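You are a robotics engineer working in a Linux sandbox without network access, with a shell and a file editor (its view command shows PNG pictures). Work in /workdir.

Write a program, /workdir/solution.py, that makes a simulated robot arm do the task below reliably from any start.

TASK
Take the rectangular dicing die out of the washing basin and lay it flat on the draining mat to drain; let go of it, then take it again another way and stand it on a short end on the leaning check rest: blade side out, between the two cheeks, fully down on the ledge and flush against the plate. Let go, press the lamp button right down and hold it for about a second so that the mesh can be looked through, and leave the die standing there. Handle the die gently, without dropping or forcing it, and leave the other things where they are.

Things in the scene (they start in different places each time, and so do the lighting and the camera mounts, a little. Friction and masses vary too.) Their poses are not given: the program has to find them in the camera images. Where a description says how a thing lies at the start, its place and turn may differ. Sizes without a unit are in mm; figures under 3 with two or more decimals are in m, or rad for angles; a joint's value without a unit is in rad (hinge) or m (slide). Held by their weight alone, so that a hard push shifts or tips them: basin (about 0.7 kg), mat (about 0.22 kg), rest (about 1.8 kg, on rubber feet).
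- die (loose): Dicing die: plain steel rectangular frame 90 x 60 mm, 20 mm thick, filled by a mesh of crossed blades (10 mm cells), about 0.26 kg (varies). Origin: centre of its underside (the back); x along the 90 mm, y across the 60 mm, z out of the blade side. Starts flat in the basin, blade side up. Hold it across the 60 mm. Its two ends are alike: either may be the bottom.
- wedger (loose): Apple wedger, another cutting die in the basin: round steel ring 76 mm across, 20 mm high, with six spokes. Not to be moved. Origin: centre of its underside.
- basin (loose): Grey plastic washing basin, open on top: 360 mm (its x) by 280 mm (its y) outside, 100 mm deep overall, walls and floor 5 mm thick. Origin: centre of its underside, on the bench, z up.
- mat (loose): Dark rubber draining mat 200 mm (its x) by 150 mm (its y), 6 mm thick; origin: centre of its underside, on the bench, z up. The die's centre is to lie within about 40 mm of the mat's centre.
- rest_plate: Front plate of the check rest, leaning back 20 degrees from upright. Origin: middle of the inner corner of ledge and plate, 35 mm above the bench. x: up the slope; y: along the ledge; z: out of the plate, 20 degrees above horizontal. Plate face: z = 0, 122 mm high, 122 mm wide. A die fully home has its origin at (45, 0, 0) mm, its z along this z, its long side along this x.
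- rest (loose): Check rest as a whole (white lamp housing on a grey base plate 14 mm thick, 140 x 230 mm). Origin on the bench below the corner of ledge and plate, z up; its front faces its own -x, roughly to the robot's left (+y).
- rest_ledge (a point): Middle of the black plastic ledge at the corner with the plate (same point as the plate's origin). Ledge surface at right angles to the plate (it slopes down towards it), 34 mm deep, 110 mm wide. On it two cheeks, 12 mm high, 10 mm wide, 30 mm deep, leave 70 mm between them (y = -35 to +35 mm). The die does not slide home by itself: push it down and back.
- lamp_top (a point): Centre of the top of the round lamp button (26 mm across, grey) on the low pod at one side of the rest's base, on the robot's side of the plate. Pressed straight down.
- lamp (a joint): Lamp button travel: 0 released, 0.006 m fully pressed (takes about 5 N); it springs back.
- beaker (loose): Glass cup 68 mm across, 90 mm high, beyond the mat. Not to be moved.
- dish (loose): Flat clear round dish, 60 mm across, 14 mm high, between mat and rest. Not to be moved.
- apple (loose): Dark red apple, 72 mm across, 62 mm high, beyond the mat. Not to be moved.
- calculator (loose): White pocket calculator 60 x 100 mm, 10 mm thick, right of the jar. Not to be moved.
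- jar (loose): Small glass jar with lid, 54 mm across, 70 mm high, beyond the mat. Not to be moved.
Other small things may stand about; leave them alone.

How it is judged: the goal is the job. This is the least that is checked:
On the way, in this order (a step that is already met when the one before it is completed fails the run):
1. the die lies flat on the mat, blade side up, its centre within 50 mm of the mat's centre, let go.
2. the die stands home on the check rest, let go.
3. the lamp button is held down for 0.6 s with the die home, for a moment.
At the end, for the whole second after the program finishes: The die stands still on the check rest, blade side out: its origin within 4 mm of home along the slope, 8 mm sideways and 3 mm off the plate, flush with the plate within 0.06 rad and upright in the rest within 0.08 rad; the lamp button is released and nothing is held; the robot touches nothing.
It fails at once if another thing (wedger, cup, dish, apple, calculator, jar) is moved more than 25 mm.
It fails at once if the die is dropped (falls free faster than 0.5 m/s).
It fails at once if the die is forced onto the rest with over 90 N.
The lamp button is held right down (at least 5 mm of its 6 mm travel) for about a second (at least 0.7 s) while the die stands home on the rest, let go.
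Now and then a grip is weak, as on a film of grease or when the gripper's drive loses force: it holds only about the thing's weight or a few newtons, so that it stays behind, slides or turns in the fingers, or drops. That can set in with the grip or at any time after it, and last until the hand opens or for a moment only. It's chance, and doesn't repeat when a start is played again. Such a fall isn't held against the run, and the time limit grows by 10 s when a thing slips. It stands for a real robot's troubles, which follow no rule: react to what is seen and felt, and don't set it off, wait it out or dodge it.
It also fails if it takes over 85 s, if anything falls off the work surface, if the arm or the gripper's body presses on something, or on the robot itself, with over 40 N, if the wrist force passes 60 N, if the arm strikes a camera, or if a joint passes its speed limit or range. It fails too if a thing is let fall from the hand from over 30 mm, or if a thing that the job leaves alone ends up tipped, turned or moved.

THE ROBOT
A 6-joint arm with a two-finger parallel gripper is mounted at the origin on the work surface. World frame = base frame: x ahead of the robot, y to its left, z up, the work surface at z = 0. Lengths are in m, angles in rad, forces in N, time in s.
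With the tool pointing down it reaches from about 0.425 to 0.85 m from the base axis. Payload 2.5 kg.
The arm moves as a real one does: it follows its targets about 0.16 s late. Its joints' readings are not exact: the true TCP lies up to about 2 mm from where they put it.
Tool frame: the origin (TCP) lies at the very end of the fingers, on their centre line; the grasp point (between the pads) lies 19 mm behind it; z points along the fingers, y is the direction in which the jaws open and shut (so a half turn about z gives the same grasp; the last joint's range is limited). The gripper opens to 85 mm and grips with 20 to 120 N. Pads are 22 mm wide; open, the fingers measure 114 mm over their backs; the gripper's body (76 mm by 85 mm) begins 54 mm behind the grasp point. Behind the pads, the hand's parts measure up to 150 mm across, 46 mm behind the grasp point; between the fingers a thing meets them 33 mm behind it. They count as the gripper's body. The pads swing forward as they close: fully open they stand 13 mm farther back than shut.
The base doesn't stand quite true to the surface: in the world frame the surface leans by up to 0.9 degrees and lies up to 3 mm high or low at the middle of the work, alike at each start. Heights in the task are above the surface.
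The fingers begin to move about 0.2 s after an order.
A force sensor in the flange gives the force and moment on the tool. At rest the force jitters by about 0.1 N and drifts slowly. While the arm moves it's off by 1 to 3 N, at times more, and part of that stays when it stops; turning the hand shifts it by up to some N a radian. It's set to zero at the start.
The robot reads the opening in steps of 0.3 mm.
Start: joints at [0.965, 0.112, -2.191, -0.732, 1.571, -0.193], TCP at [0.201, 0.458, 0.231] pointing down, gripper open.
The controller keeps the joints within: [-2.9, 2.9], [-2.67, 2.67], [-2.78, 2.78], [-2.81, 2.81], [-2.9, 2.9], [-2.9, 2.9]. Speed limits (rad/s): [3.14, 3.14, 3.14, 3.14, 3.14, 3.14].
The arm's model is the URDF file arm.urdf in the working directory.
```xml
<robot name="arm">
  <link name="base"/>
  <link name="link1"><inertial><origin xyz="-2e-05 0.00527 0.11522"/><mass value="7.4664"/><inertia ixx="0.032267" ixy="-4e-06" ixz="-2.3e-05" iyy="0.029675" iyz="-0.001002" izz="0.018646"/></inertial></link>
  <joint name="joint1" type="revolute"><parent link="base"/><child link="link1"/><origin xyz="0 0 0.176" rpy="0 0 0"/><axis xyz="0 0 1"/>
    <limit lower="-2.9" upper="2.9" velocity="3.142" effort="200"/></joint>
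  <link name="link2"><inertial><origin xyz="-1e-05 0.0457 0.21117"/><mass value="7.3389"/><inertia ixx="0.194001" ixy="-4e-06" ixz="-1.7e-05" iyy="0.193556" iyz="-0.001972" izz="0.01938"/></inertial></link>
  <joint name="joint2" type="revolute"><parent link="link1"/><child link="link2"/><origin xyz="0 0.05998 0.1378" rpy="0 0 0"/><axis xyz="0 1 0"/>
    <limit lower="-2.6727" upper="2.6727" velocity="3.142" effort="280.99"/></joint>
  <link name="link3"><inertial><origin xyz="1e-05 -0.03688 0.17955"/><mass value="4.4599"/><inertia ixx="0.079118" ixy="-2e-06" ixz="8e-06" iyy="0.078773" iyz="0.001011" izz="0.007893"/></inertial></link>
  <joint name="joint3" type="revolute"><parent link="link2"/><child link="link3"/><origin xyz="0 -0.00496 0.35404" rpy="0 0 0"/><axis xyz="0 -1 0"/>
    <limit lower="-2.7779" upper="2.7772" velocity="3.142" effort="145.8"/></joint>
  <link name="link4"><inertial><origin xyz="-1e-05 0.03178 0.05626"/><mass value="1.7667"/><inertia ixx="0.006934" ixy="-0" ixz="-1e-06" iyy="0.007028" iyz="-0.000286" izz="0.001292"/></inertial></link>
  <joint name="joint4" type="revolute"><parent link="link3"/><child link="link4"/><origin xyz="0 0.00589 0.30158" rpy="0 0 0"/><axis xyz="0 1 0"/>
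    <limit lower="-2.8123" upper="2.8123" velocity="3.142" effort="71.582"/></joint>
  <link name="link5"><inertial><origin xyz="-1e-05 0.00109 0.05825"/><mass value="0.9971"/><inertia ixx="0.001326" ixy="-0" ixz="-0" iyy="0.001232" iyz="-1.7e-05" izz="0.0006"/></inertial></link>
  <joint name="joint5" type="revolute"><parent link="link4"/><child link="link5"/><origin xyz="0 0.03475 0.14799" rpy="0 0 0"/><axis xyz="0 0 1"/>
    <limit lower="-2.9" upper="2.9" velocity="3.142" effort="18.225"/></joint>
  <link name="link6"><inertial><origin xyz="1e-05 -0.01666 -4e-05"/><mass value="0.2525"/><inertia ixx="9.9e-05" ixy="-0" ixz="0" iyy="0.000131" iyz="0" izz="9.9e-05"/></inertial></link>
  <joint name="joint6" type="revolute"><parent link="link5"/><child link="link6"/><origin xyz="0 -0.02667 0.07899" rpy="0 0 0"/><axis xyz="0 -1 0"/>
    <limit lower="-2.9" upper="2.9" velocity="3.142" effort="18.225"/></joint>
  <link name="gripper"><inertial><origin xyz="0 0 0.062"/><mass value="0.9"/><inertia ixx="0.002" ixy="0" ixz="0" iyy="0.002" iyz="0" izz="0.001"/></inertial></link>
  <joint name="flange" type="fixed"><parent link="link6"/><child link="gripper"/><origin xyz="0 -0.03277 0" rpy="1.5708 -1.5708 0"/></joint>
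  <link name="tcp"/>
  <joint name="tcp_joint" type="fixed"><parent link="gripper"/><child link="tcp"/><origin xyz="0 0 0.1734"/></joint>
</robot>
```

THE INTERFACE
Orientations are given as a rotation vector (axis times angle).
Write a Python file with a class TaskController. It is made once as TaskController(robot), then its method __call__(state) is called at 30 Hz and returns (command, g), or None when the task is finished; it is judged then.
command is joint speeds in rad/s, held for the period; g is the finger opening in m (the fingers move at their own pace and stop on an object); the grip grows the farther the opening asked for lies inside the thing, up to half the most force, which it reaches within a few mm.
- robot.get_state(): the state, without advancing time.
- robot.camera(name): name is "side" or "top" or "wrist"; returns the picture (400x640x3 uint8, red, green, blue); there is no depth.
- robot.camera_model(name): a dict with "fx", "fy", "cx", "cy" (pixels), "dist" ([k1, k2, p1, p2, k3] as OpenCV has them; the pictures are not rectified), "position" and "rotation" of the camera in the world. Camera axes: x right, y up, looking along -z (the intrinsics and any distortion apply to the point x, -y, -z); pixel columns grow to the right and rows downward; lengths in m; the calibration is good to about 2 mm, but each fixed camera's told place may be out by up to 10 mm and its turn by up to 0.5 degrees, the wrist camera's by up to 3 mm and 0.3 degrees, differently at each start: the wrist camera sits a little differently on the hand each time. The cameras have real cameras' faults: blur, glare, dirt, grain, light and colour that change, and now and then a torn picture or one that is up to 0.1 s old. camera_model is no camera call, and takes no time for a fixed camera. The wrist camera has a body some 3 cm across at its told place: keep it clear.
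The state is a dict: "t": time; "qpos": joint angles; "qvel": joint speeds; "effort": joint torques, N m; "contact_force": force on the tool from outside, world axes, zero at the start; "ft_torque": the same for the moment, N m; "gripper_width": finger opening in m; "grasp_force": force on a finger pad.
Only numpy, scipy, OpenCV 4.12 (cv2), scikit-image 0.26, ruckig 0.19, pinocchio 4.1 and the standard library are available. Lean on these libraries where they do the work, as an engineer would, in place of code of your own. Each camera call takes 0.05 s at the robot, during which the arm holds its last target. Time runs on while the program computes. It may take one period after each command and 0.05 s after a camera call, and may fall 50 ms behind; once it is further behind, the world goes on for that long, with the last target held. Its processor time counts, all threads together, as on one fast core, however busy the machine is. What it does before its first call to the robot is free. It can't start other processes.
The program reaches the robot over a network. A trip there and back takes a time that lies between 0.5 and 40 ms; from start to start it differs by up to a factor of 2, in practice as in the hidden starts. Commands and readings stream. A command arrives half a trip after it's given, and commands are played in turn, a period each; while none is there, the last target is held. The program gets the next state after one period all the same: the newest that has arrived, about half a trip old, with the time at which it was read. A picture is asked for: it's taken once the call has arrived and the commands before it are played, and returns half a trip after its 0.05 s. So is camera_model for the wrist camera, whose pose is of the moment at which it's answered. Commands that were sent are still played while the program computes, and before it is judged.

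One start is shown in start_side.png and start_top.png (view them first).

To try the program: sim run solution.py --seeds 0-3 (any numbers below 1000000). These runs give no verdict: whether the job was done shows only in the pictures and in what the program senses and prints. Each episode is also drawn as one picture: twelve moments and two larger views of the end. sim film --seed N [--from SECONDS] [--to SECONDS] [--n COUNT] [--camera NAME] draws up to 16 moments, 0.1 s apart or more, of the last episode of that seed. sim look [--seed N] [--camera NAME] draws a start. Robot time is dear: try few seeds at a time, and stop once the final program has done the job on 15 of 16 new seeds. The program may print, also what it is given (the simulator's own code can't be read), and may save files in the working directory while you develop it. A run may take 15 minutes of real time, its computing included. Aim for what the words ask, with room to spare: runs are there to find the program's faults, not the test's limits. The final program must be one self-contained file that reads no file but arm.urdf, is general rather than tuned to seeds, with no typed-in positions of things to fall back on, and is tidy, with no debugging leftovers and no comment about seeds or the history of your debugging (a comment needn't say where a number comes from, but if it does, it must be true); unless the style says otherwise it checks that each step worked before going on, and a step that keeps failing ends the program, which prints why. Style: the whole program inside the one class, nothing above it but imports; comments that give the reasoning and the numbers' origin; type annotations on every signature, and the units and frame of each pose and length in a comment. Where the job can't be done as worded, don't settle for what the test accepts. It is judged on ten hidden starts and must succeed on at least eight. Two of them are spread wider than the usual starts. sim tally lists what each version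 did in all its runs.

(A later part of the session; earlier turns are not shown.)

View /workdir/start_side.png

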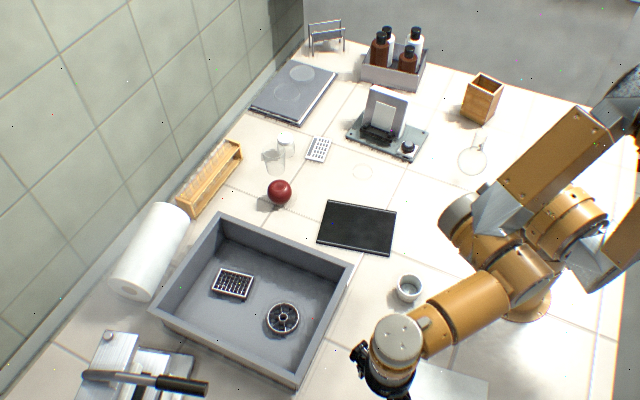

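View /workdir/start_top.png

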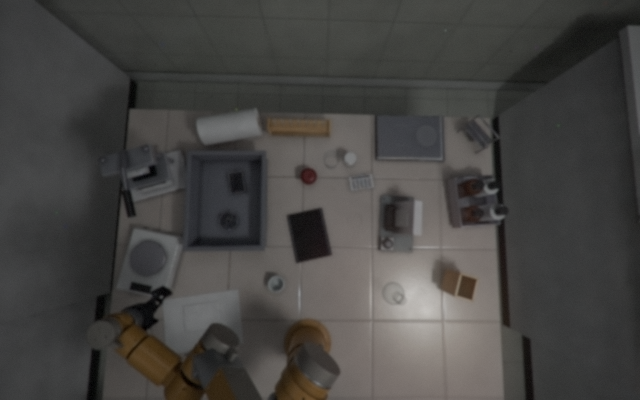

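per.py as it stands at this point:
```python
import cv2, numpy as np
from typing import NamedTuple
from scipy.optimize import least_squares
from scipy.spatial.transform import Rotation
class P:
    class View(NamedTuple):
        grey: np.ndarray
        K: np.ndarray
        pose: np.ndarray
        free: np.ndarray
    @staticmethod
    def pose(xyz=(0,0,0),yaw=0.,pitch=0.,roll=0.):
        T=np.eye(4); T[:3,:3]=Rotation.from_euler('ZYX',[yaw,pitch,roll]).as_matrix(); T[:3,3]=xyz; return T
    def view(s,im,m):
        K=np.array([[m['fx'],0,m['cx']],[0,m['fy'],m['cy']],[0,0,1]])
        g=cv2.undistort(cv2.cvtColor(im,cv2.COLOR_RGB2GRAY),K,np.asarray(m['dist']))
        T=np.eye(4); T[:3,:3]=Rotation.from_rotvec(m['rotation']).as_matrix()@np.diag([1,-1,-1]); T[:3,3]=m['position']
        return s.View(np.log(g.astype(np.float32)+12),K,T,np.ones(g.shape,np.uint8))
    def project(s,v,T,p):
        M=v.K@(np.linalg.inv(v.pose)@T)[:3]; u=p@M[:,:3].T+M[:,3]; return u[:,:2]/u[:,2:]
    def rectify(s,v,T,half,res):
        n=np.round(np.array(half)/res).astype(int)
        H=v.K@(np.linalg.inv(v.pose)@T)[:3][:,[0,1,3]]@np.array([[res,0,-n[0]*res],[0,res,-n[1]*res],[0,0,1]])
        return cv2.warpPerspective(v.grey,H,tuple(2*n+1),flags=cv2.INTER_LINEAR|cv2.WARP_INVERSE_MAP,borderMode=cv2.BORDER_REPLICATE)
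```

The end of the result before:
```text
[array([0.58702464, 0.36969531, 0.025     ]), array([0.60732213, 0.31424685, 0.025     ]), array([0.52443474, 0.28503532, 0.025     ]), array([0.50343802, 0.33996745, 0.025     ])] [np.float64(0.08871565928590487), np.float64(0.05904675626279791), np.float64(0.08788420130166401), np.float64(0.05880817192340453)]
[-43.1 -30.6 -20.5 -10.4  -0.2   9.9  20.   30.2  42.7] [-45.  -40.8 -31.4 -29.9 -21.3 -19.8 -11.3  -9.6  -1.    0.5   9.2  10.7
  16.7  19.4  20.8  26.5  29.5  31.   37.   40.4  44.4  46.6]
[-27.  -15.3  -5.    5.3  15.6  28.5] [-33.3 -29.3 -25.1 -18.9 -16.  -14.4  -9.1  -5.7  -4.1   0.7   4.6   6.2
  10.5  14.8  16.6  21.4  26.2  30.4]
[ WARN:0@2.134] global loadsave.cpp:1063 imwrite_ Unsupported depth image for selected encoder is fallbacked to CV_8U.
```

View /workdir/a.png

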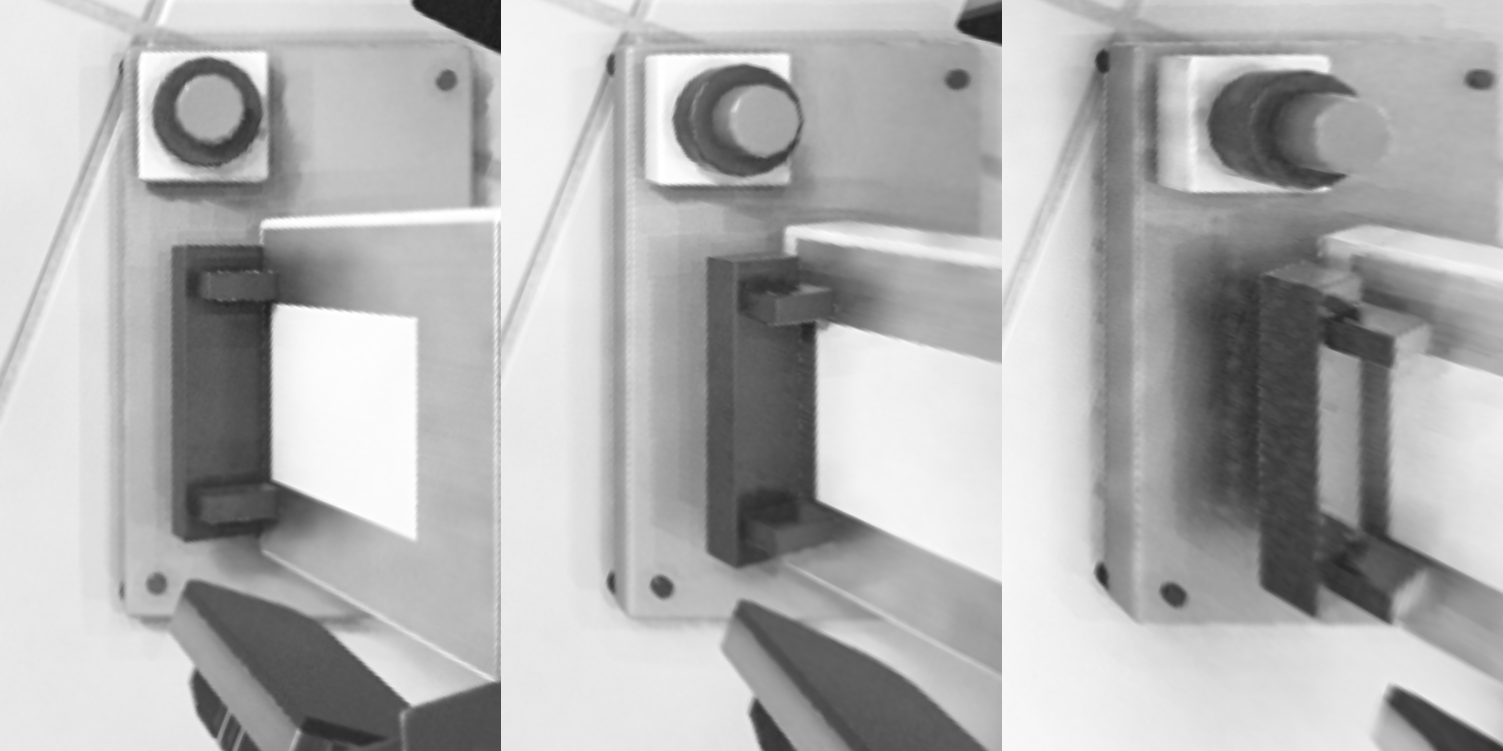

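```bash
cd /workdir; cat >> per.py <<'E'
    @staticmethod
    def line(a,b,bright=(0,0,0),step=.004):
        a,b=np.array(a,float)/1e3,np.array(b,float)/1e3; L=np.linalg.norm(b-a); n=max(2,round(L/step))
        p=np.linspace(a,b,2*n+1)[1::2]
        return np.c_[p,np.tile((b-a)/L,(n,1)),np.tile(bright,(n,1))]
    @staticmethod
    def circle(c,r,out,n=16,a0=0,a1=2*np.pi):
        a=np.linspace(a0,a1,2*n+1)[1::2]; u=np.c_[np.cos(a),np.sin(a),0*a]
        return np.c_[(np.array(c)+r*u)/1e3,np.cross((0,0,1),u),out*u]
    def rect(s,x0,x1,y0,y1,z,out,step=.004):
        return np.vstack([s.line((x0,y0,z),(x1,y0,z),(0,-out,0),step),s.line((x0,y1,z),(x1,y1,z),(0,out,0),step),s.line((x0,y0,z),(x0,y1,z),(-out,0,0),step),s.line((x1,y0,z),(x1,y1,z),(out,0,0),step)])
    @staticmethod
    def moved(T,m):
        r=(m.reshape(-1,3)@T[:3,:3].T).reshape(-1,9); r[:,:3]+=T[:3,3]; return r
    def measure(s,v,T,m,reach):
        uv=s.project(v,T,m[:,:3]); t=s.project(v,T,m[:,:3]+1e-3*m[:,3:6])-uv; b=s.project(v,T,m[:,:3]+1e-3*m[:,6:])-uv
        n=t[:,::-1]*(1,-1)/np.linalg.norm(t,axis=1,keepdims=True); n[(n*b).sum(1)<0]*=-1
        o=np.arange(-reach-2,reach+2.1,.5)
        pts=(uv[:,None]+o[:,None]*n[:,None]).astype(np.float32); tt=(n[:,None,::-1]*(1,-1)).astype(np.float32)
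        prof=sum(cv2.remap(v.grey,pts+k*tt,None,cv2.INTER_LINEAR) for k in (-1,0,1))/3
        ok=cv2.remap(v.free,pts,None,cv2.INTER_NEAREST).all(1)
        from scipy.ndimage import gaussian_filter1d as gf
        r=np.where(m[:,6:].any(1)[:,None],gf(prof,1.6,order=1)*4,-gf(prof,2,order=2,truncate=6)*12)
        i=4+np.argmax((r*(1-.5*(o/(reach+1))**2))[:,4:-4],1); k=np.arange(len(m))
        a,c,e=r[k,i-1],r[k,i],r[k,i+1]
        off=o[i]+.25*np.clip((a-e)/np.minimum(a-2*c+e,-1e-6),-2,2)
        return uv+off[:,None]*n,n,np.clip(c/.1,0,1)*ok,ok
    def fit(s,views,T,m,slack,reaches=(6,3,2)):
        x=np.zeros(6); slack=np.array(slack)
        def at(x): return T@s.pose(x[:3]*slack[:3],*(x[3:]*slack[3:]))
        for reach in reaches:
            seen=[s.measure(v,at(x),m,reach) for v in views]
            def res(x):
                Tx=at(x)
                return np.concatenate([w*((s.project(v,Tx,m[:,:3])-uv)*n).sum(1) for v,(uv,n,w,_) in zip(views,seen)]+[x*.3])
            sol=least_squares(res,x,loss='cauchy',f_scale=reach/4,max_nfev=8); x=sol.x
        w=np.concatenate([q[2] for q in seen]); ok=np.concatenate([q[3] for q in seen])
        return at(x),((np.abs(sol.fun[:-6])<w)&(w>.3)).sum()/max(ok.sum(),1)
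    def search(s,v,m,centre,half,res,yaws):
        pad=int(np.linalg.norm(m[:,:2],axis=1).max()/res)+2; n=np.round(np.array(half)/res).astype(int)
        level=np.round(m[:,2]/(2*res)).astype(int); G={}
        for l in set(level):
            im=s.rectify(v,s.pose((centre[0],centre[1],l*2*res)),(n+pad)*res,res)
            im=cv2.GaussianBlur(im,(0,0),1.)
            gx,gy=cv2.Sobel(im,-1,1,0,scale=1/8),cv2.Sobel(im,-1,0,1,scale=1/8); mag=cv2.magnitude(gx,gy)+.03
            G[l]=gx/mag,gy/mag
        out=np.zeros((len(yaws),2*n[1]+1,2*n[0]+1),np.float32)
        for k,yaw in enumerate(yaws):
            w=s.moved(s.pose(yaw=yaw),m); nr=w[:,[4,3]]*(1,-1); nr/=np.linalg.norm(nr,axis=1,keepdims=True); nr[(nr*w[:,6:8]).sum(1)<0]*=-1
            for (i,j),(a,b),l in zip(np.round(w[:,:2]/res).astype(int)+pad,nr.tolist(),level):
                win=np.s_[j:j+2*n[1]+1,i:i+2*n[0]+1]
                out[k]+=a*G[l][0][win]+b*G[l][1][win]
        k,j,i=np.unravel_index(out.argmax(),out.shape)
        return s.pose((centre[0]+(i-n[0])*res,centre[1]+(j-n[1])*res,0),yaws[k]),out.max()/len(m),out/len(m)
    def draw(s,v,T,m,k=2,img=None,col=(0,0,255)):
        if img is None:
            img=cv2.cvtColor(cv2.resize(cv2.normalize(v.grey,None,0,255,32).astype(np.uint8),None,fx=k,fy=k),cv2.COLOR_GRAY2BGR)
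        for u in s.project(v,T,m[:,:3]): cv2.circle(img,tuple(np.round(((u+.5)*k-.5)*16).astype(int)),16,col,-1,cv2.LINE_AA,4)
        return img
PL=np.eye(4); _c,_s=np.cos(np.radians(20)),np.sin(np.radians(20)); PL[:3,:3]=[[_s,0,-_c],[0,-1,0],[_c,0,_s]]; PL[:3,1]=np.cross(PL[:3,2],PL[:3,0]); PL[2,3]=.035
D=dict(wy=32,wx1=88,wx0=4,lx=-10,lz=32,ly=55,bx0=-57,bx1=83,by0=-134,by1=96,px0=-50,px1=-2,py0=-128,py1=-80,pz=27,cx=-26,cy=-104,cr=20,cz=38,tz=48,s1x=-43,s1y=81,s2x=70,s2y=-119,sz=15)
def rest_model(s,D,step=.004):
    g=type('o',(),D); L=lambda a,b,c:s.line(a,b,c,step)
    plate=[L((g.wx1,-30,0),(g.wx1,30,0),(-1,0,0)),L((g.wx0,-24,0),(g.wx0,24,0),(1,0,0))]
    for k in (-1,1):
        plate+=[L((20,k*g.wy,0),(84,k*g.wy,0),(0,-k,0)),L((-5,k*g.ly,12),(-5,k*g.ly,30),(0,k,0))[:0]]
    plate+=[L((g.lx,-52,g.lz),(g.lx,52,g.lz),(0,0,1))]
    b=[L((g.bx0,-120,1),(g.bx0,85,1),(-1,0,0)),L((-45,g.by0,14),(75,g.by0,14),(0,-1,0)),L((-45,g.by1,14),(20,g.by1,14),(0,1,0)),L((g.bx1,-128,14),(g.bx1,-95,14),(1,0,0)),
       L((-46,g.py1,14),(-6,g.py1,14),(0,-1,0)),L((g.px0,-124,14),(g.px0,-84,14),(1,0,0)),
       s.circle((g.cx,g.cy,g.pz),g.cr,1,10,np.pi*.6,np.pi*1.4),s.circle((g.cx,g.cy,g.tz),13,-1,8,-np.pi*.5,np.pi*.5),
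       s.circle((g.s1x,g.s1y,g.sz),4,1,6),s.circle((g.s2x,g.s2y,g.sz),4,1,6)]
    return np.vstack([s.moved(PL,np.vstack(plate))]+b)
E
cat > t2.py <<'E'
from per import *
import pickle,time
np.set_printoptions(precision=4,suppress=True,linewidth=200)
s=P(); log,pics=pickle.load(open('d/explore0.pkl','rb'))
V=[s.view(*pics[i][1:3]) for i in (5,6,7,8,9)]
m=rest_model(s,D)
t=time.time(); T,sc,_=s.search(V[0],m,(.47,-.39),(.08,.08),.002,-np.pi/2+np.radians(np.arange(-40,21,3))); print(T[:3,3],sc,time.time()-t)
ims=[]
for v in V:
    t=time.time(); Tv,q=s.fit([v],T,m,(.01,.01,.005,.05,.01,.01),(8,4,2)); print(Tv[:3,3],Rotation.from_matrix(Tv[:3,:3]).as_euler('ZYX'),q,time.time()-t)
    ims.append(s.draw(v,Tv,m,3)[330:1200,400:1360])
cv2.imwrite('a.png',np.vstack([np.hstack(ims[:2]),np.hstack([ims[2],ims[4]])]))
E
python3 t2.py
```

View /workdir/a.png

```text
[ 0.492 -0.414  0.   ] 0.50856423 0.24546074867248535
[ 0.4938 -0.4127  0.0134] [-1.9302 -0.0211  0.0098] 0.6166666666666667 0.09843277931213379
[ 0.4951 -0.4144  0.0054] [-1.8963 -0.0112  0.0245] 0.5166666666666667 0.06153535842895508
[ 0.4908 -0.4074  0.0088] [-1.9653  0.0096 -0.0368] 0.575 0.0726785659790039
[ 0.49   -0.421   0.0064] [-1.9127 -0.1893  0.013 ] 0.49583333333333335 0.06702208518981934
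[ 0.4921 -0.4206  0.0019] [-1.9513 -0.0406 -0.0129] 0.575 0.06030392646789551
```

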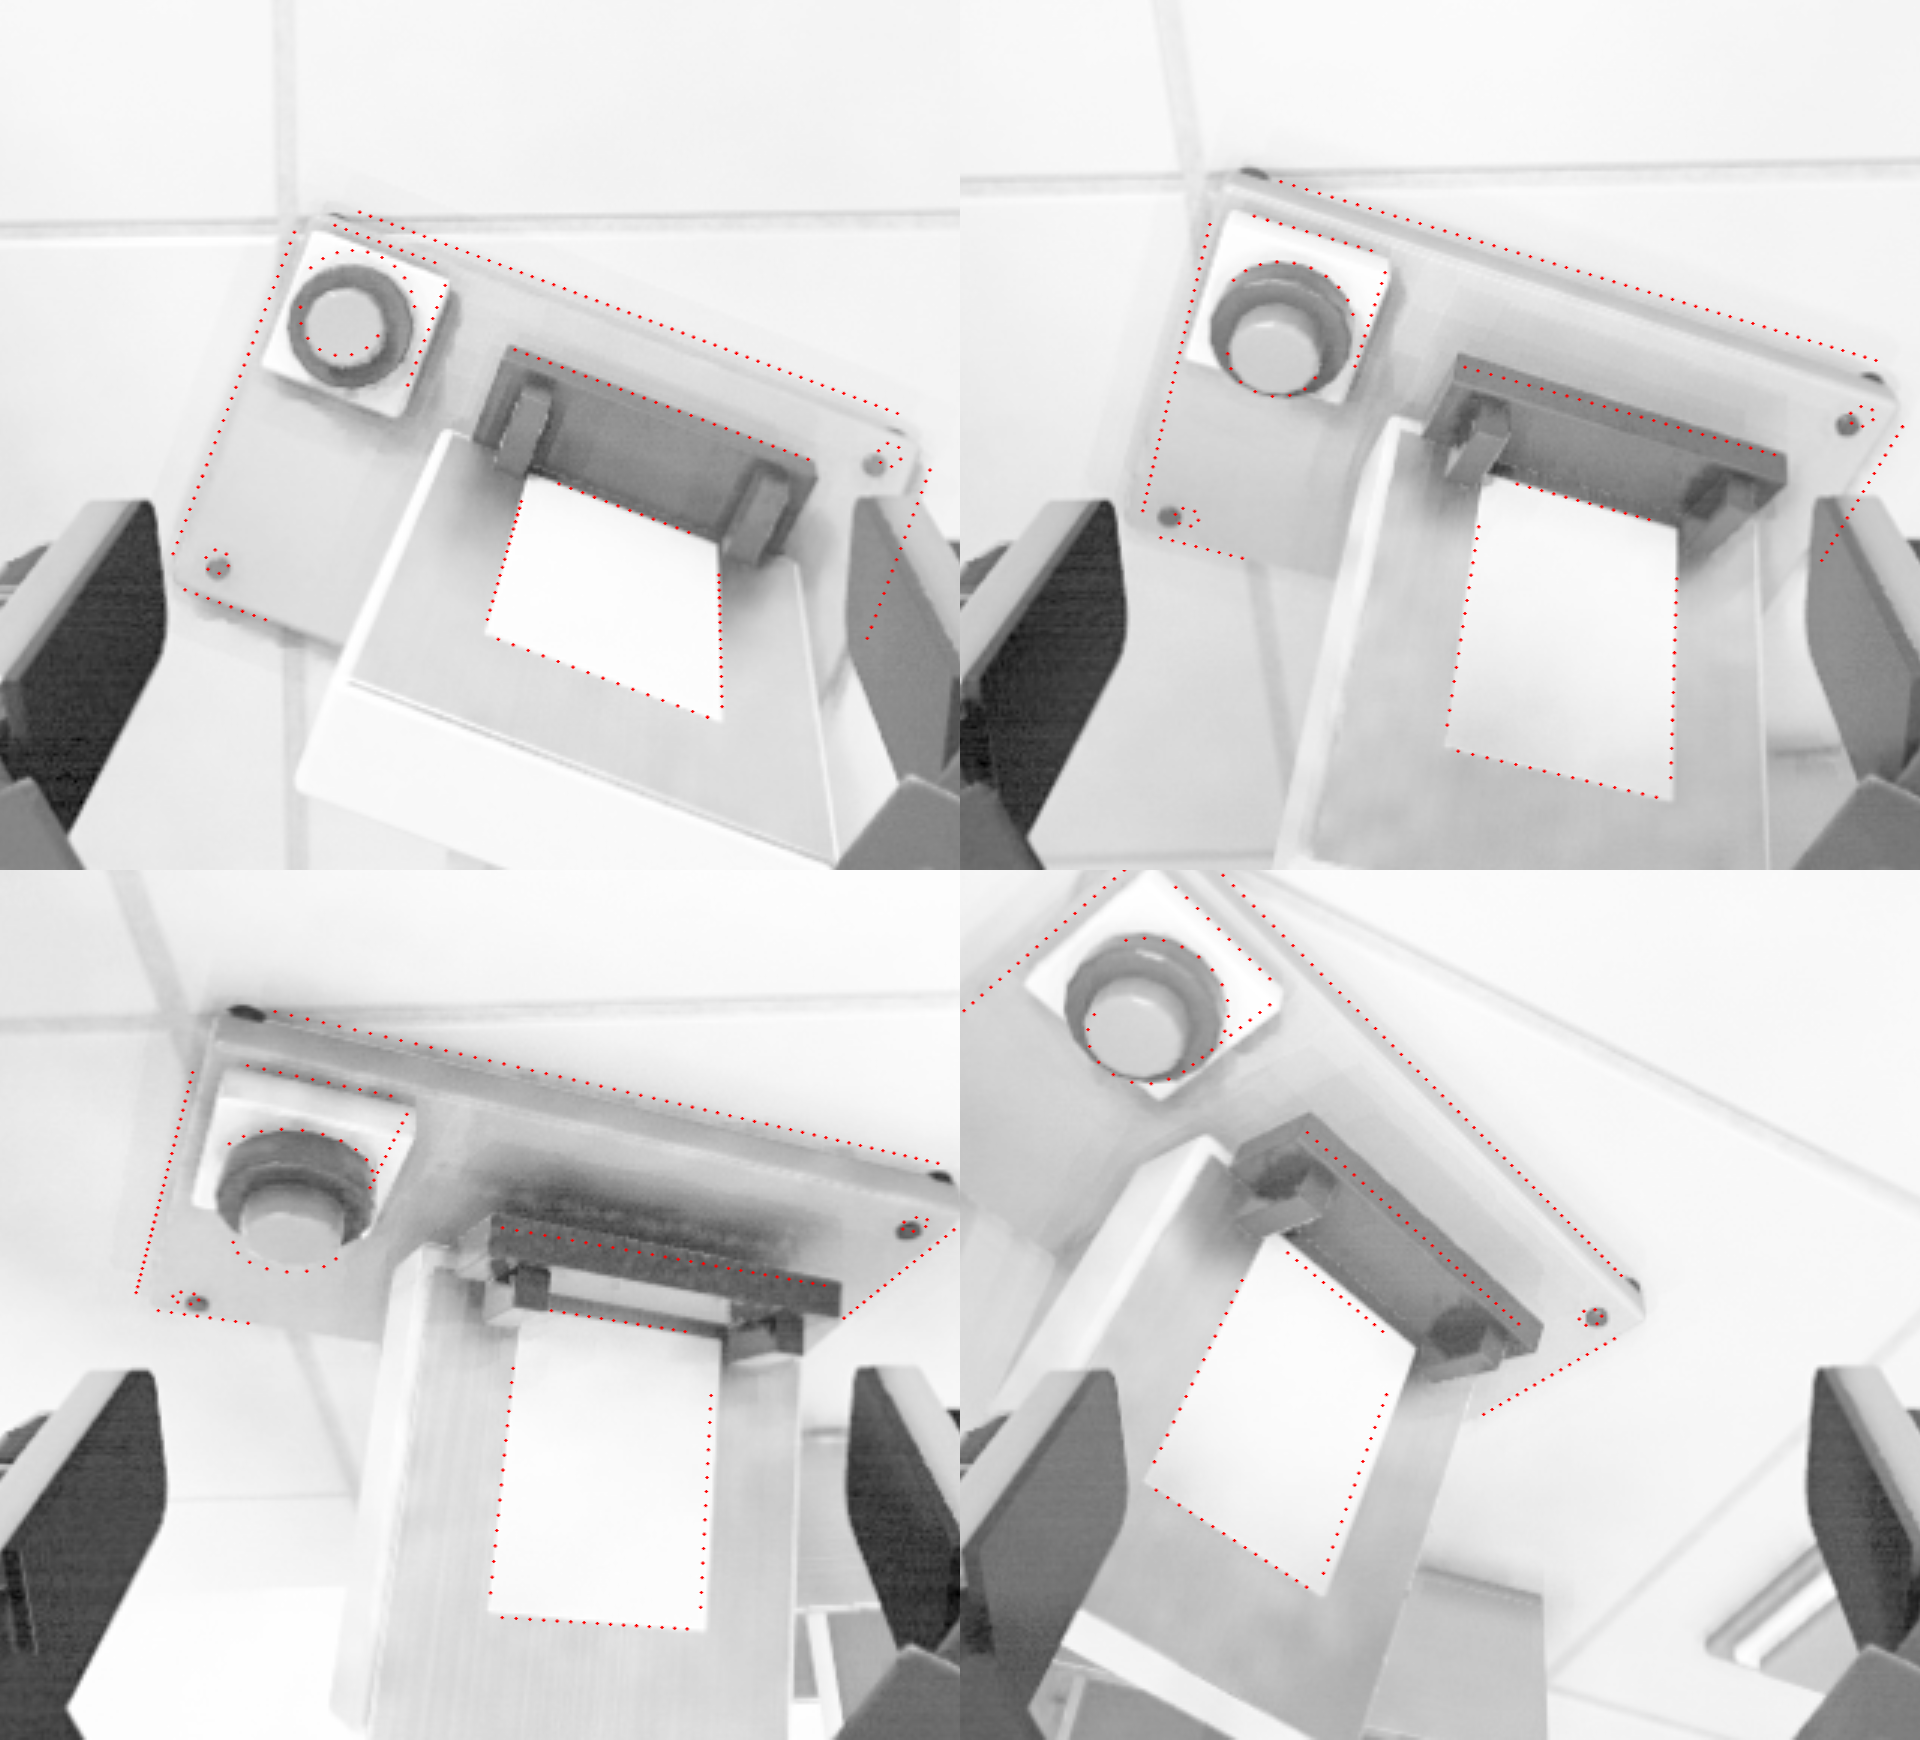

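```bash
cd /workdir; cat > t3.py <<'E'
from per import *
import pickle,time,re
np.set_printoptions(precision=4,suppress=True,linewidth=200)
s=P(); log,pics=pickle.load(open('d/explore0.pkl','rb'))
src=open('tri.py').read(); exec(src[src.index('org='):src.index('def proj')].replace('P=','Q=').replace('in P.','in Q.'))
V={i:s.view(*pics[i][1:3]) for i in (5,6,7,8,9)}
obs=[]
for k,v in Q.items():
    for j,uv in v.items():
        o=org[j]; u=(np.array(uv)-o[2:]+.5)/3-.5+o[:2]
        obs.append((k,j,cv2.undistortPoints(u[None,None],V[j].K,pics[j][2]['dist'],P=V[j].K).ravel()))
D.update(pz0=0,px=122)
keys=list(D); x0=np.array([D[k] for k in keys],float)
def pts(D):
    g=type('o',(),D); pl=lambda *p:(PL@np.r_[np.array(p)/1e3,1])[:3]*1e3
    return dict(winTL=pl(g.wx1,-g.wy,.3),winTR=pl(g.wx1,g.wy,.3),winBR=pl(g.wx0,g.wy,.3),scrBL=(g.s2x,g.s2y,g.sz),scrFR=(g.s1x,g.s1y,g.sz),btn=(g.cx,g.cy,g.tz),
     ledgeLlow=pl(g.lx,-55,g.lz),ledgeRlow=pl(g.lx,55,g.lz),ledgeRup=pl(0,55,g.lz),plateTL=pl(g.px,-61,0),podFR=(g.px0,g.py1,g.pz),podBL=(g.px1,g.py0,g.pz),podFL=(g.px0,g.py0,g.pz),baseFR=(g.bx0,g.by1,14),baseBL=(g.bx1,g.by0,14),baseFL=(g.bx0,g.by0,14))
T0=s.pose((.492,-.414,0),-1.94)
def res(x):
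    Dn=dict(zip(keys,x0+x[30:])); p=pts(Dn); r=[x[30:]*.03,x[6:30]*.5]
    for k,j,u in obs:
        e=x[6*(j-4):6*(j-3)]
        r.append(s.project(V[j],T0@s.pose(x[:3]/1e3,*x[3:6]/200)@s.pose(e[:3]/1e3,*e[3:]/400),np.array([p[k]])/1e3)[0]-u)
    return np.concatenate(r)
sol=least_squares(res,np.zeros(30+len(keys)),loss='soft_l1'); print(sol.x[:30].reshape(-1,6),sol.fun[-2*len(obs):].std())
print(dict(zip(keys,(x0+sol.x[30:]).round(1).tolist()))); print(PL)
E
python3 t3.py
```

```text
[[ 1.3142  2.2237  1.5222  0.3892 -4.9034 -0.1491]
 [-0.3888  0.5564 -1.8698  0.6104  0.7725  0.4197]
 [ 0.1692  0.3604 -0.1023  0.6269  0.14   -0.3212]
 [-0.6076 -0.3185  2.3387 -0.7775 -0.5153 -0.8043]
 [ 0.8656 -0.6017 -0.052  -0.4698 -0.3675  0.6889]] 0.5566423680724996
{'wy': 32.8, 'wx1': 90.5, 'wx0': 5.8, 'lx': -10.2, 'lz': 33.3, 'ly': 55.0, 'bx0': -51.2, 'bx1': 83.6, 'by0': -134.4, 'by1': 93.4, 'px0': -46.8, 'px1': 1.2, 'py0': -129.9, 'py1': -80.5, 'pz': 27.4, 'cx': -22.8, 'cy': -105.9, 'cr': 20.0, 'cz': 38.0, 'tz': 48.8, 's1x': -40.2, 's1y': 80.3, 's2x': 74.1, 's2y': -121.2, 'sz': 15.6, 'pz0': 0.0, 'px': 124.1}
[[ 0.342   0.     -0.9397  0.    ]
 [ 0.      1.      0.      0.    ]
 [ 0.9397 -0.      0.342   0.035 ]
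 [ 0.      0.      0.      1.    ]]
```

```bash
cd /workdir; cat >> per.py <<'E'
D=dict(wy=33,wx1=90.5,wx0=5,lx=-10,lz=34,bx0=-52,bx1=86,by0=-135,by1=95,px0=-47,py1=-80.5,pz=28,cx=-22.5,cy=-105.5,cr=20,tz=49,s1x=-40,s1y=81,s2x=75,s2y=-122,sz=15.5)
def rest_model(s,D,step=.004):
    g=type('o',(),D); L=lambda a,b,c:s.line(a,b,c,step)
    plate=[L((g.wx1,-30,0),(g.wx1,30,0),(-1,0,0)),L((g.wx0,-24,0),(g.wx0,24,0),(1,0,0))]
    for k in (-1,1):
        plate+=[L((20,k*g.wy,0),(84,k*g.wy,0),(0,-k,0)),L((-5,k*55,16),(-5,k*55,32),(0,k,0))]
    plate+=[L((g.lx,-52,g.lz),(g.lx,52,g.lz),(0,0,1))]
    b=[L((g.bx0,-120,1),(g.bx0,80,1),(-1,0,0)),L((-45,g.by0,14),(75,g.by0,14),(0,-1,0)),L((-45,g.by1,14),(19,g.by1,14),(0,1,0)),L((g.bx1,-128,14),(g.bx1,-96,14),(1,0,0)),
       L((-42,g.py1,14),(-2,g.py1,14),(0,-1,0)),L((g.px0,-124,14),(g.px0,-84,14),(1,0,0)),
       s.circle((g.cx,g.cy,g.pz),g.cr,1,10,np.pi*.6,np.pi*1.4),s.circle((g.cx,g.cy,g.tz),13,-1,8,-np.pi*.5,np.pi*.5),
       s.circle((g.s1x,g.s1y,g.sz),4,1,6),s.circle((g.s2x,g.s2y,g.sz),4,1,6)]
    return np.vstack([s.moved(PL,np.vstack(plate))]+b)
E
sed -i 's/T,sc,_=s.search/T,sc,_=s.search/; s/(8,4,2)/(8,4,2,2)/' t2.py; python3 t2.py
```

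View /workdir/a.png

```text
[ 0.494 -0.412  0.   ] 0.5011336 0.2660956382751465
[ 0.4941 -0.4149  0.0028] [-1.9383 -0.0208  0.0029] 0.5546558704453441 0.10834693908691406
[ 0.4948 -0.4159  0.0019] [-1.9337 -0.0204  0.01  ] 0.7935222672064778 0.07885932922363281
[ 0.4931 -0.4131  0.0048] [-1.9998 -0.0338 -0.0232] 0.43724696356275305 0.09282946586608887
[ 0.494  -0.4148  0.0039] [-1.9294 -0.022   0.0162] 0.6680161943319838 0.08371520042419434
[ 0.4944 -0.4154  0.002 ] [-1.9439 -0.0218 -0.0035] 0.7246963562753036 0.07776260375976562
```

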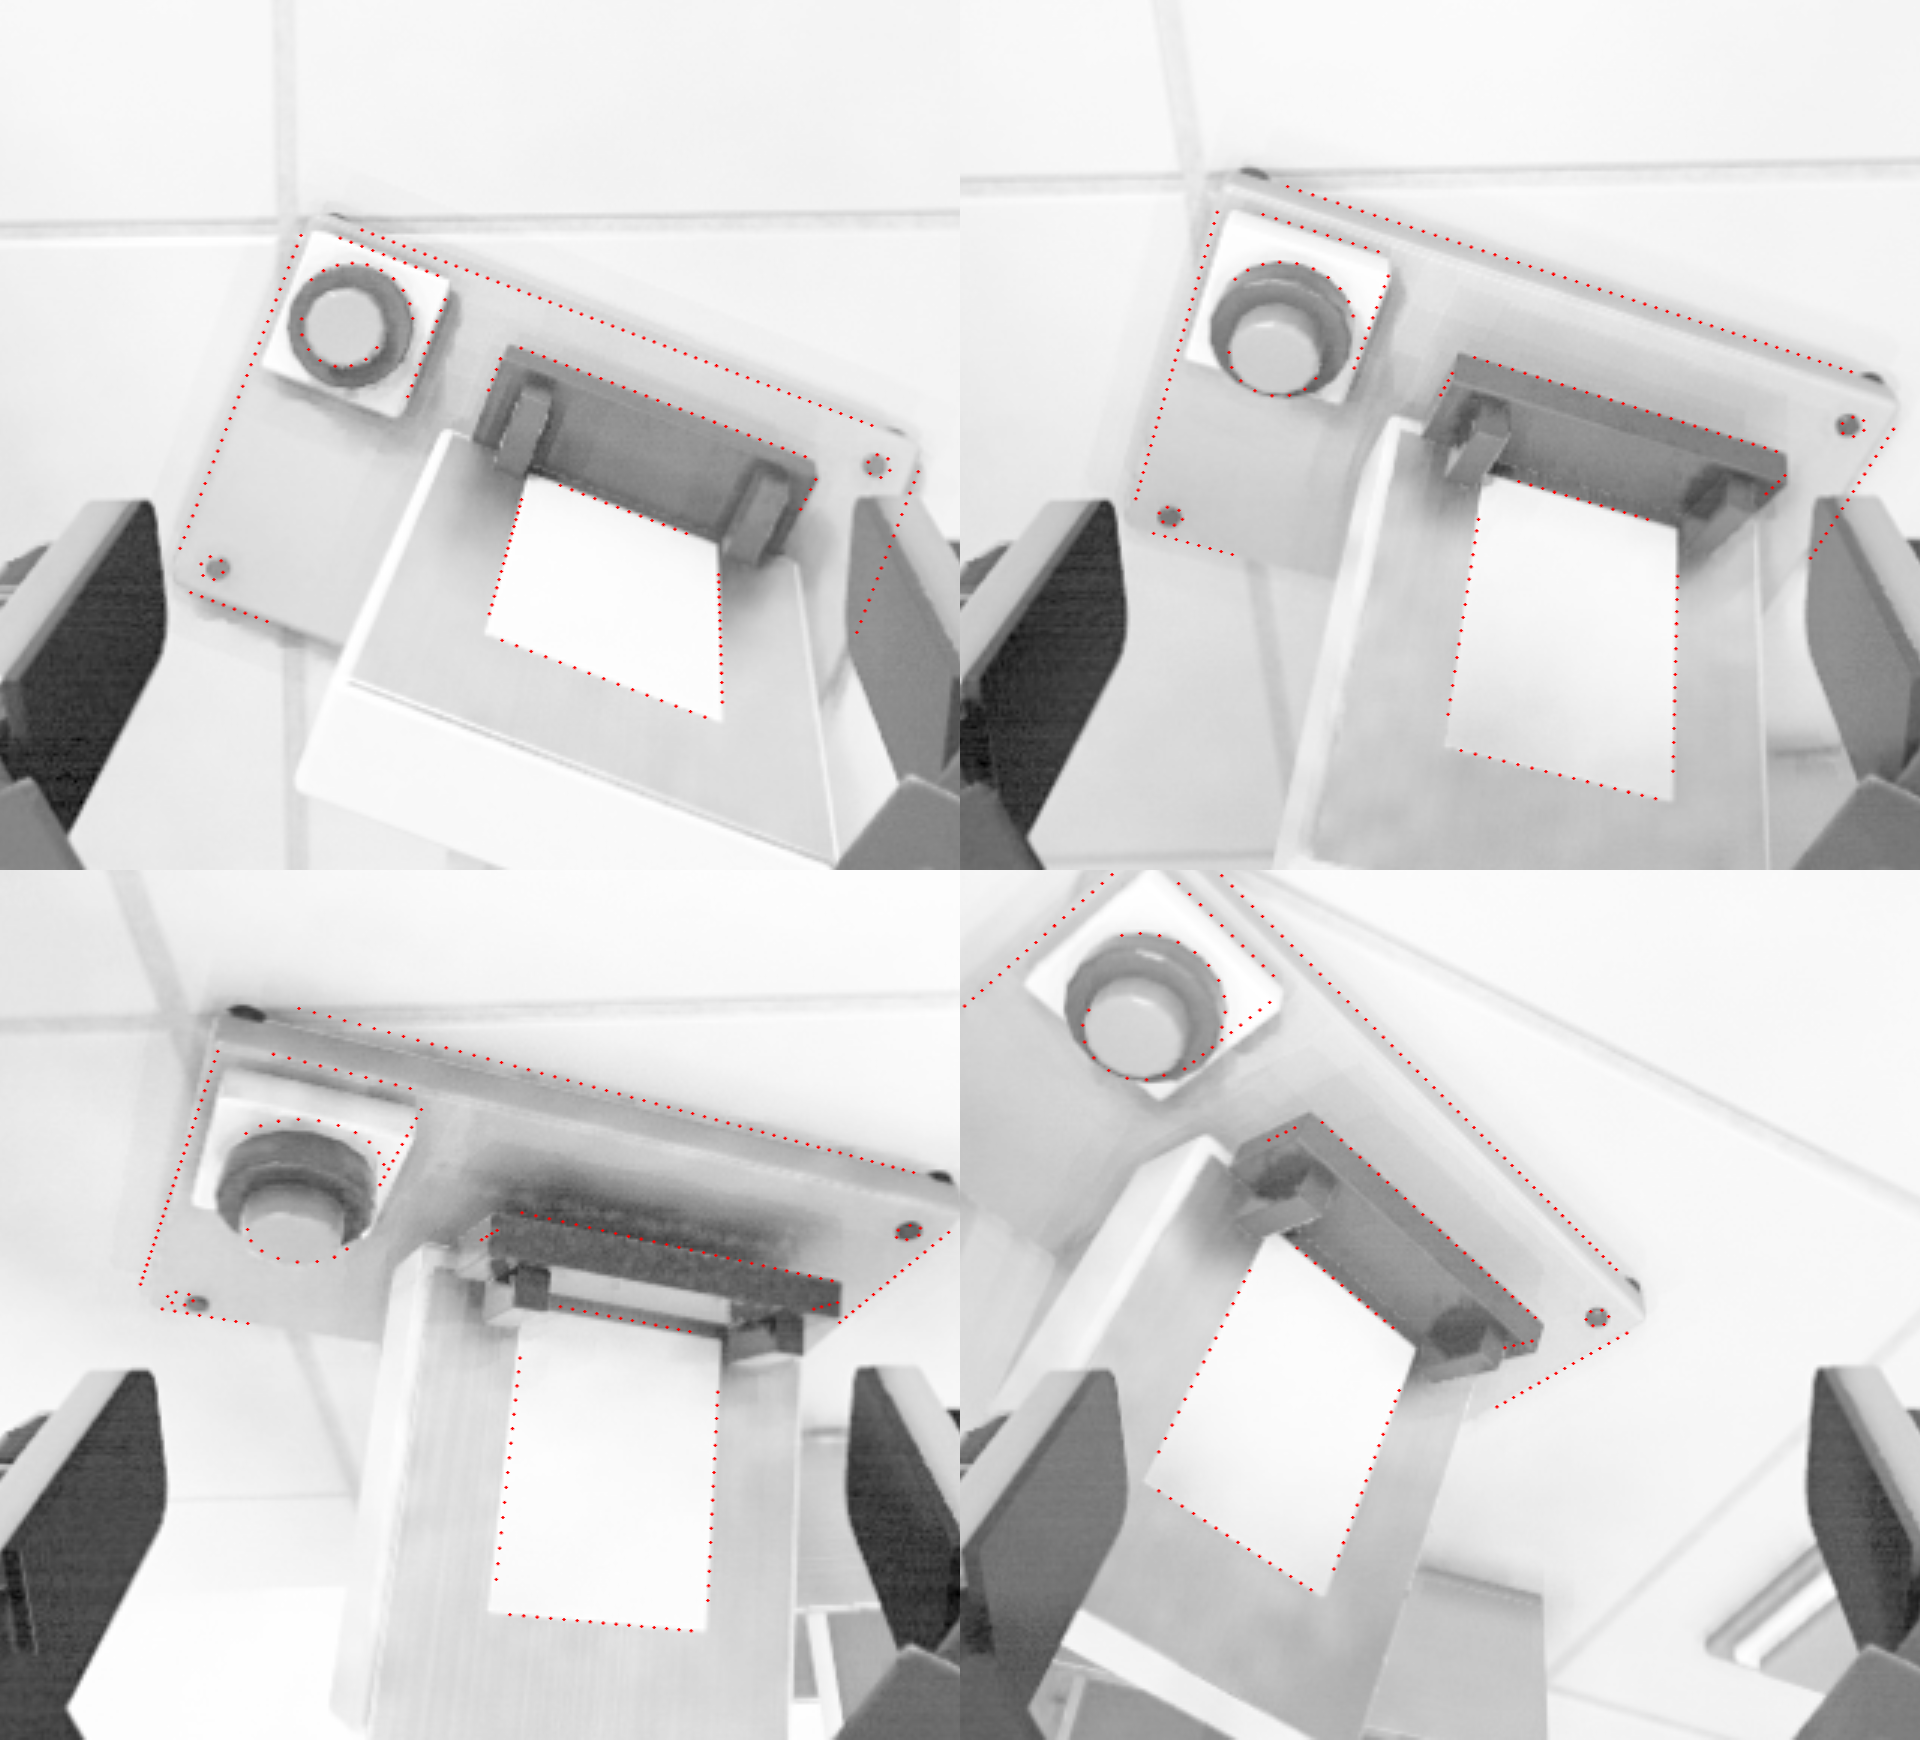

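```bash
cd /workdir; cat > t4.py <<'E'
from per import *
import pickle,time,glob
np.set_printoptions(precision=3,suppress=True,linewidth=200)
s=P()
mat=s.rect(-100,100,-75,75,6,1,.015)
basin=np.vstack([s.rect(-188,188,-148,148,100,1,.03),s.rect(-175,175,-135,135,100,1,.03)[:0]])
rest=rest_model(s,D,.008)[:-12]
out=[]
for p in sorted(glob.glob('d/start*')):
    o=pickle.load(open(p,'rb')); row=[]
    for cam in ('top','side'):
        v=s.view(o[cam][1],o[cam][0]); img=None; t=time.time(); txt=cam
        for m,yaws,res in ((mat,np.arange(-45,46,5),.005),(basin,np.arange(-45,46,3),.006),(rest,np.arange(-140,-49,5),.004)):
            T,sc,vol=s.search(v,m,(.55,0),(.25,.6),res,np.radians(yaws))
            b=vol.max(0); j,i=np.unravel_index(b.argmax(),b.shape); r=int(.05/res); b[max(j-r,0):j+r,max(i-r,0):i+r]=0
            txt+=f'  {T[:2,3]} {np.degrees(np.arctan2(T[1,0],T[0,0])):4.0f} {sc:.2f}/{b.max():.2f}'
            img=s.draw(v,T,m,1,img)
        print(txt,round(time.time()-t,2)); row.append(img[60:310,120:520] if cam=='top' else img[40:400,100:500][::1][:360])
    out.append(np.vstack(row))
cv2.imwrite('a.png',np.vstack([np.hstack(out[:5]),np.hstack(out[5:10])]))
E
python3 t4.py
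```

View /workdir/a.png

```text
top  [0.435 0.01 ]    5 0.78/0.50  [0.472 0.288]    0 0.56/0.43  [ 0.49  -0.412] -115 0.53/0.35 0.43
side  [0.42  0.025]    5 0.91/0.52  [0.46 0.33]    0 0.72/0.45  [ 0.482 -0.396] -115 0.66/0.38 0.46
top  [ 0.5  -0.01]   -5 0.87/0.66  [0.52  0.306]    0 0.64/0.45  [ 0.482 -0.42 ]  -90 0.68/0.41 0.34
side  [ 0.5   -0.015]   -5 0.92/0.64  [0.52 0.33]    0 0.75/0.57  [ 0.482 -0.432]  -90 0.74/0.37 0.41
top  [ 0.58 -0.08]    0 0.86/0.60  [0.556 0.234]  -12 0.53/0.44  [ 0.494 -0.296]  -95 0.66/0.37 0.45
side  [ 0.58 -0.07]    0 0.90/0.55  [0.526 0.258]  -12 0.68/0.41  [ 0.494 -0.292]  -95 0.71/0.34 0.44
top  [ 0.495 -0.045]   10 0.87/0.58  [0.562 0.228]   -6 0.73/0.47  [ 0.542 -0.332]  -90 0.58/0.38 0.52
side  [ 0.495 -0.045]    5 0.80/0.59  [0.55  0.258]   -9 0.64/0.53  [ 0.546 -0.328]  -90 0.65/0.36 0.44
top  [ 0.545 -0.07 ]   -5 0.88/0.58  [0.55  0.228]    0 0.52/0.40  [ 0.478 -0.336] -115 0.66/0.40 0.56
side  [ 0.55 -0.06]   -5 0.92/0.60  [0.52  0.246]   -3 0.68/0.54  [ 0.482 -0.328] -115 0.70/0.37 0.58
top  [ 0.5   -0.075]    0 0.87/0.63  [0.502 0.222]  -15 0.68/0.40  [ 0.474 -0.336] -100 0.66/0.43 0.53
side  [ 0.505 -0.06 ]    0 0.91/0.57  [0.496 0.264]  -15 0.68/0.47  [ 0.478 -0.328] -100 0.71/0.42 0.53
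top  [ 0.585 -0.075]  -10 0.87/0.60  [0.478 0.288]    0 0.72/0.46  [ 0.43 -0.32]  -90 0.63/0.45 0.53
side  [ 0.585 -0.065]  -10 0.91/0.61  [0.502 0.36 ]    3 0.64/0.61  [ 0.43  -0.312]  -90 0.68/0.36 0.54
top  [0.495 0.005]   -5 0.85/0.63  [0.58  0.258]   -3 0.47/0.45  [ 0.474 -0.404] -105 0.68/0.40 0.5
side  [0.67 0.29]    0 0.58/0.57  [0.532 0.282]    0 0.73/0.55  [ 0.462 -0.38 ] -105 0.76/0.37 0.36
top  [ 0.535 -0.06 ]    5 0.88/0.61  [0.49  0.282]    0 0.70/0.53  [ 0.482 -0.368] -105 0.65/0.41 0.57
side  [ 0.535 -0.045]    5 0.91/0.52  [0.46 0.33]    0 0.70/0.43  [ 0.482 -0.36 ] -105 0.66/0.35 0.43
top  [ 0.475 -0.03 ]    0 0.89/0.62  [0.496 0.258]    0 0.60/0.40  [ 0.486 -0.344]  -80 0.48/0.47 0.27
side  [ 0.47 -0.03]    0 0.91/0.60  [0.49  0.294]    0 0.58/0.51  [ 0.482 -0.356]  -80 0.59/0.43 0.29
top  [ 0.465 -0.06 ]   -5 0.88/0.52  [0.538 0.234]   -6 0.63/0.47  [ 0.582 -0.336] -105 0.64/0.41 0.29
side  [ 0.465 -0.045]   -5 0.92/0.53  [0.574 0.282]   -6 0.70/0.60  [ 0.586 -0.32 ] -105 0.75/0.37 0.3
top  [ 0.445 -0.07 ]   -5 0.79/0.55  [0.442 0.246]    0 0.62/0.40  [ 0.498 -0.32 ]  -80 0.51/0.38 0.37
side  [ 0.47 -0.06]   -5 0.91/0.62  [0.454 0.264]    0 0.55/0.43  [ 0.522 -0.32 ]  -80 0.65/0.42 0.46
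top  [ 0.49  -0.085]  -10 0.85/0.59  [0.538 0.258]   -6 0.59/0.43  [ 0.506 -0.376] -105 0.65/0.42 0.42
side  [ 0.475 -0.085]   -5 0.92/0.54  [0.502 0.288]   -6 0.79/0.45  [ 0.49  -0.384] -105 0.72/0.42 0.33
top  [ 0.525 -0.06 ]   -5 0.87/0.69  [0.538 0.324]   -6 0.63/0.54  [ 0.598 -0.308]  -90 0.53/0.42 0.34
side  [ 0.53 -0.06]   -5 0.92/0.59  [0.514 0.33 ]   -6 0.70/0.55  [ 0.602 -0.316]  -90 0.61/0.39 0.38
```

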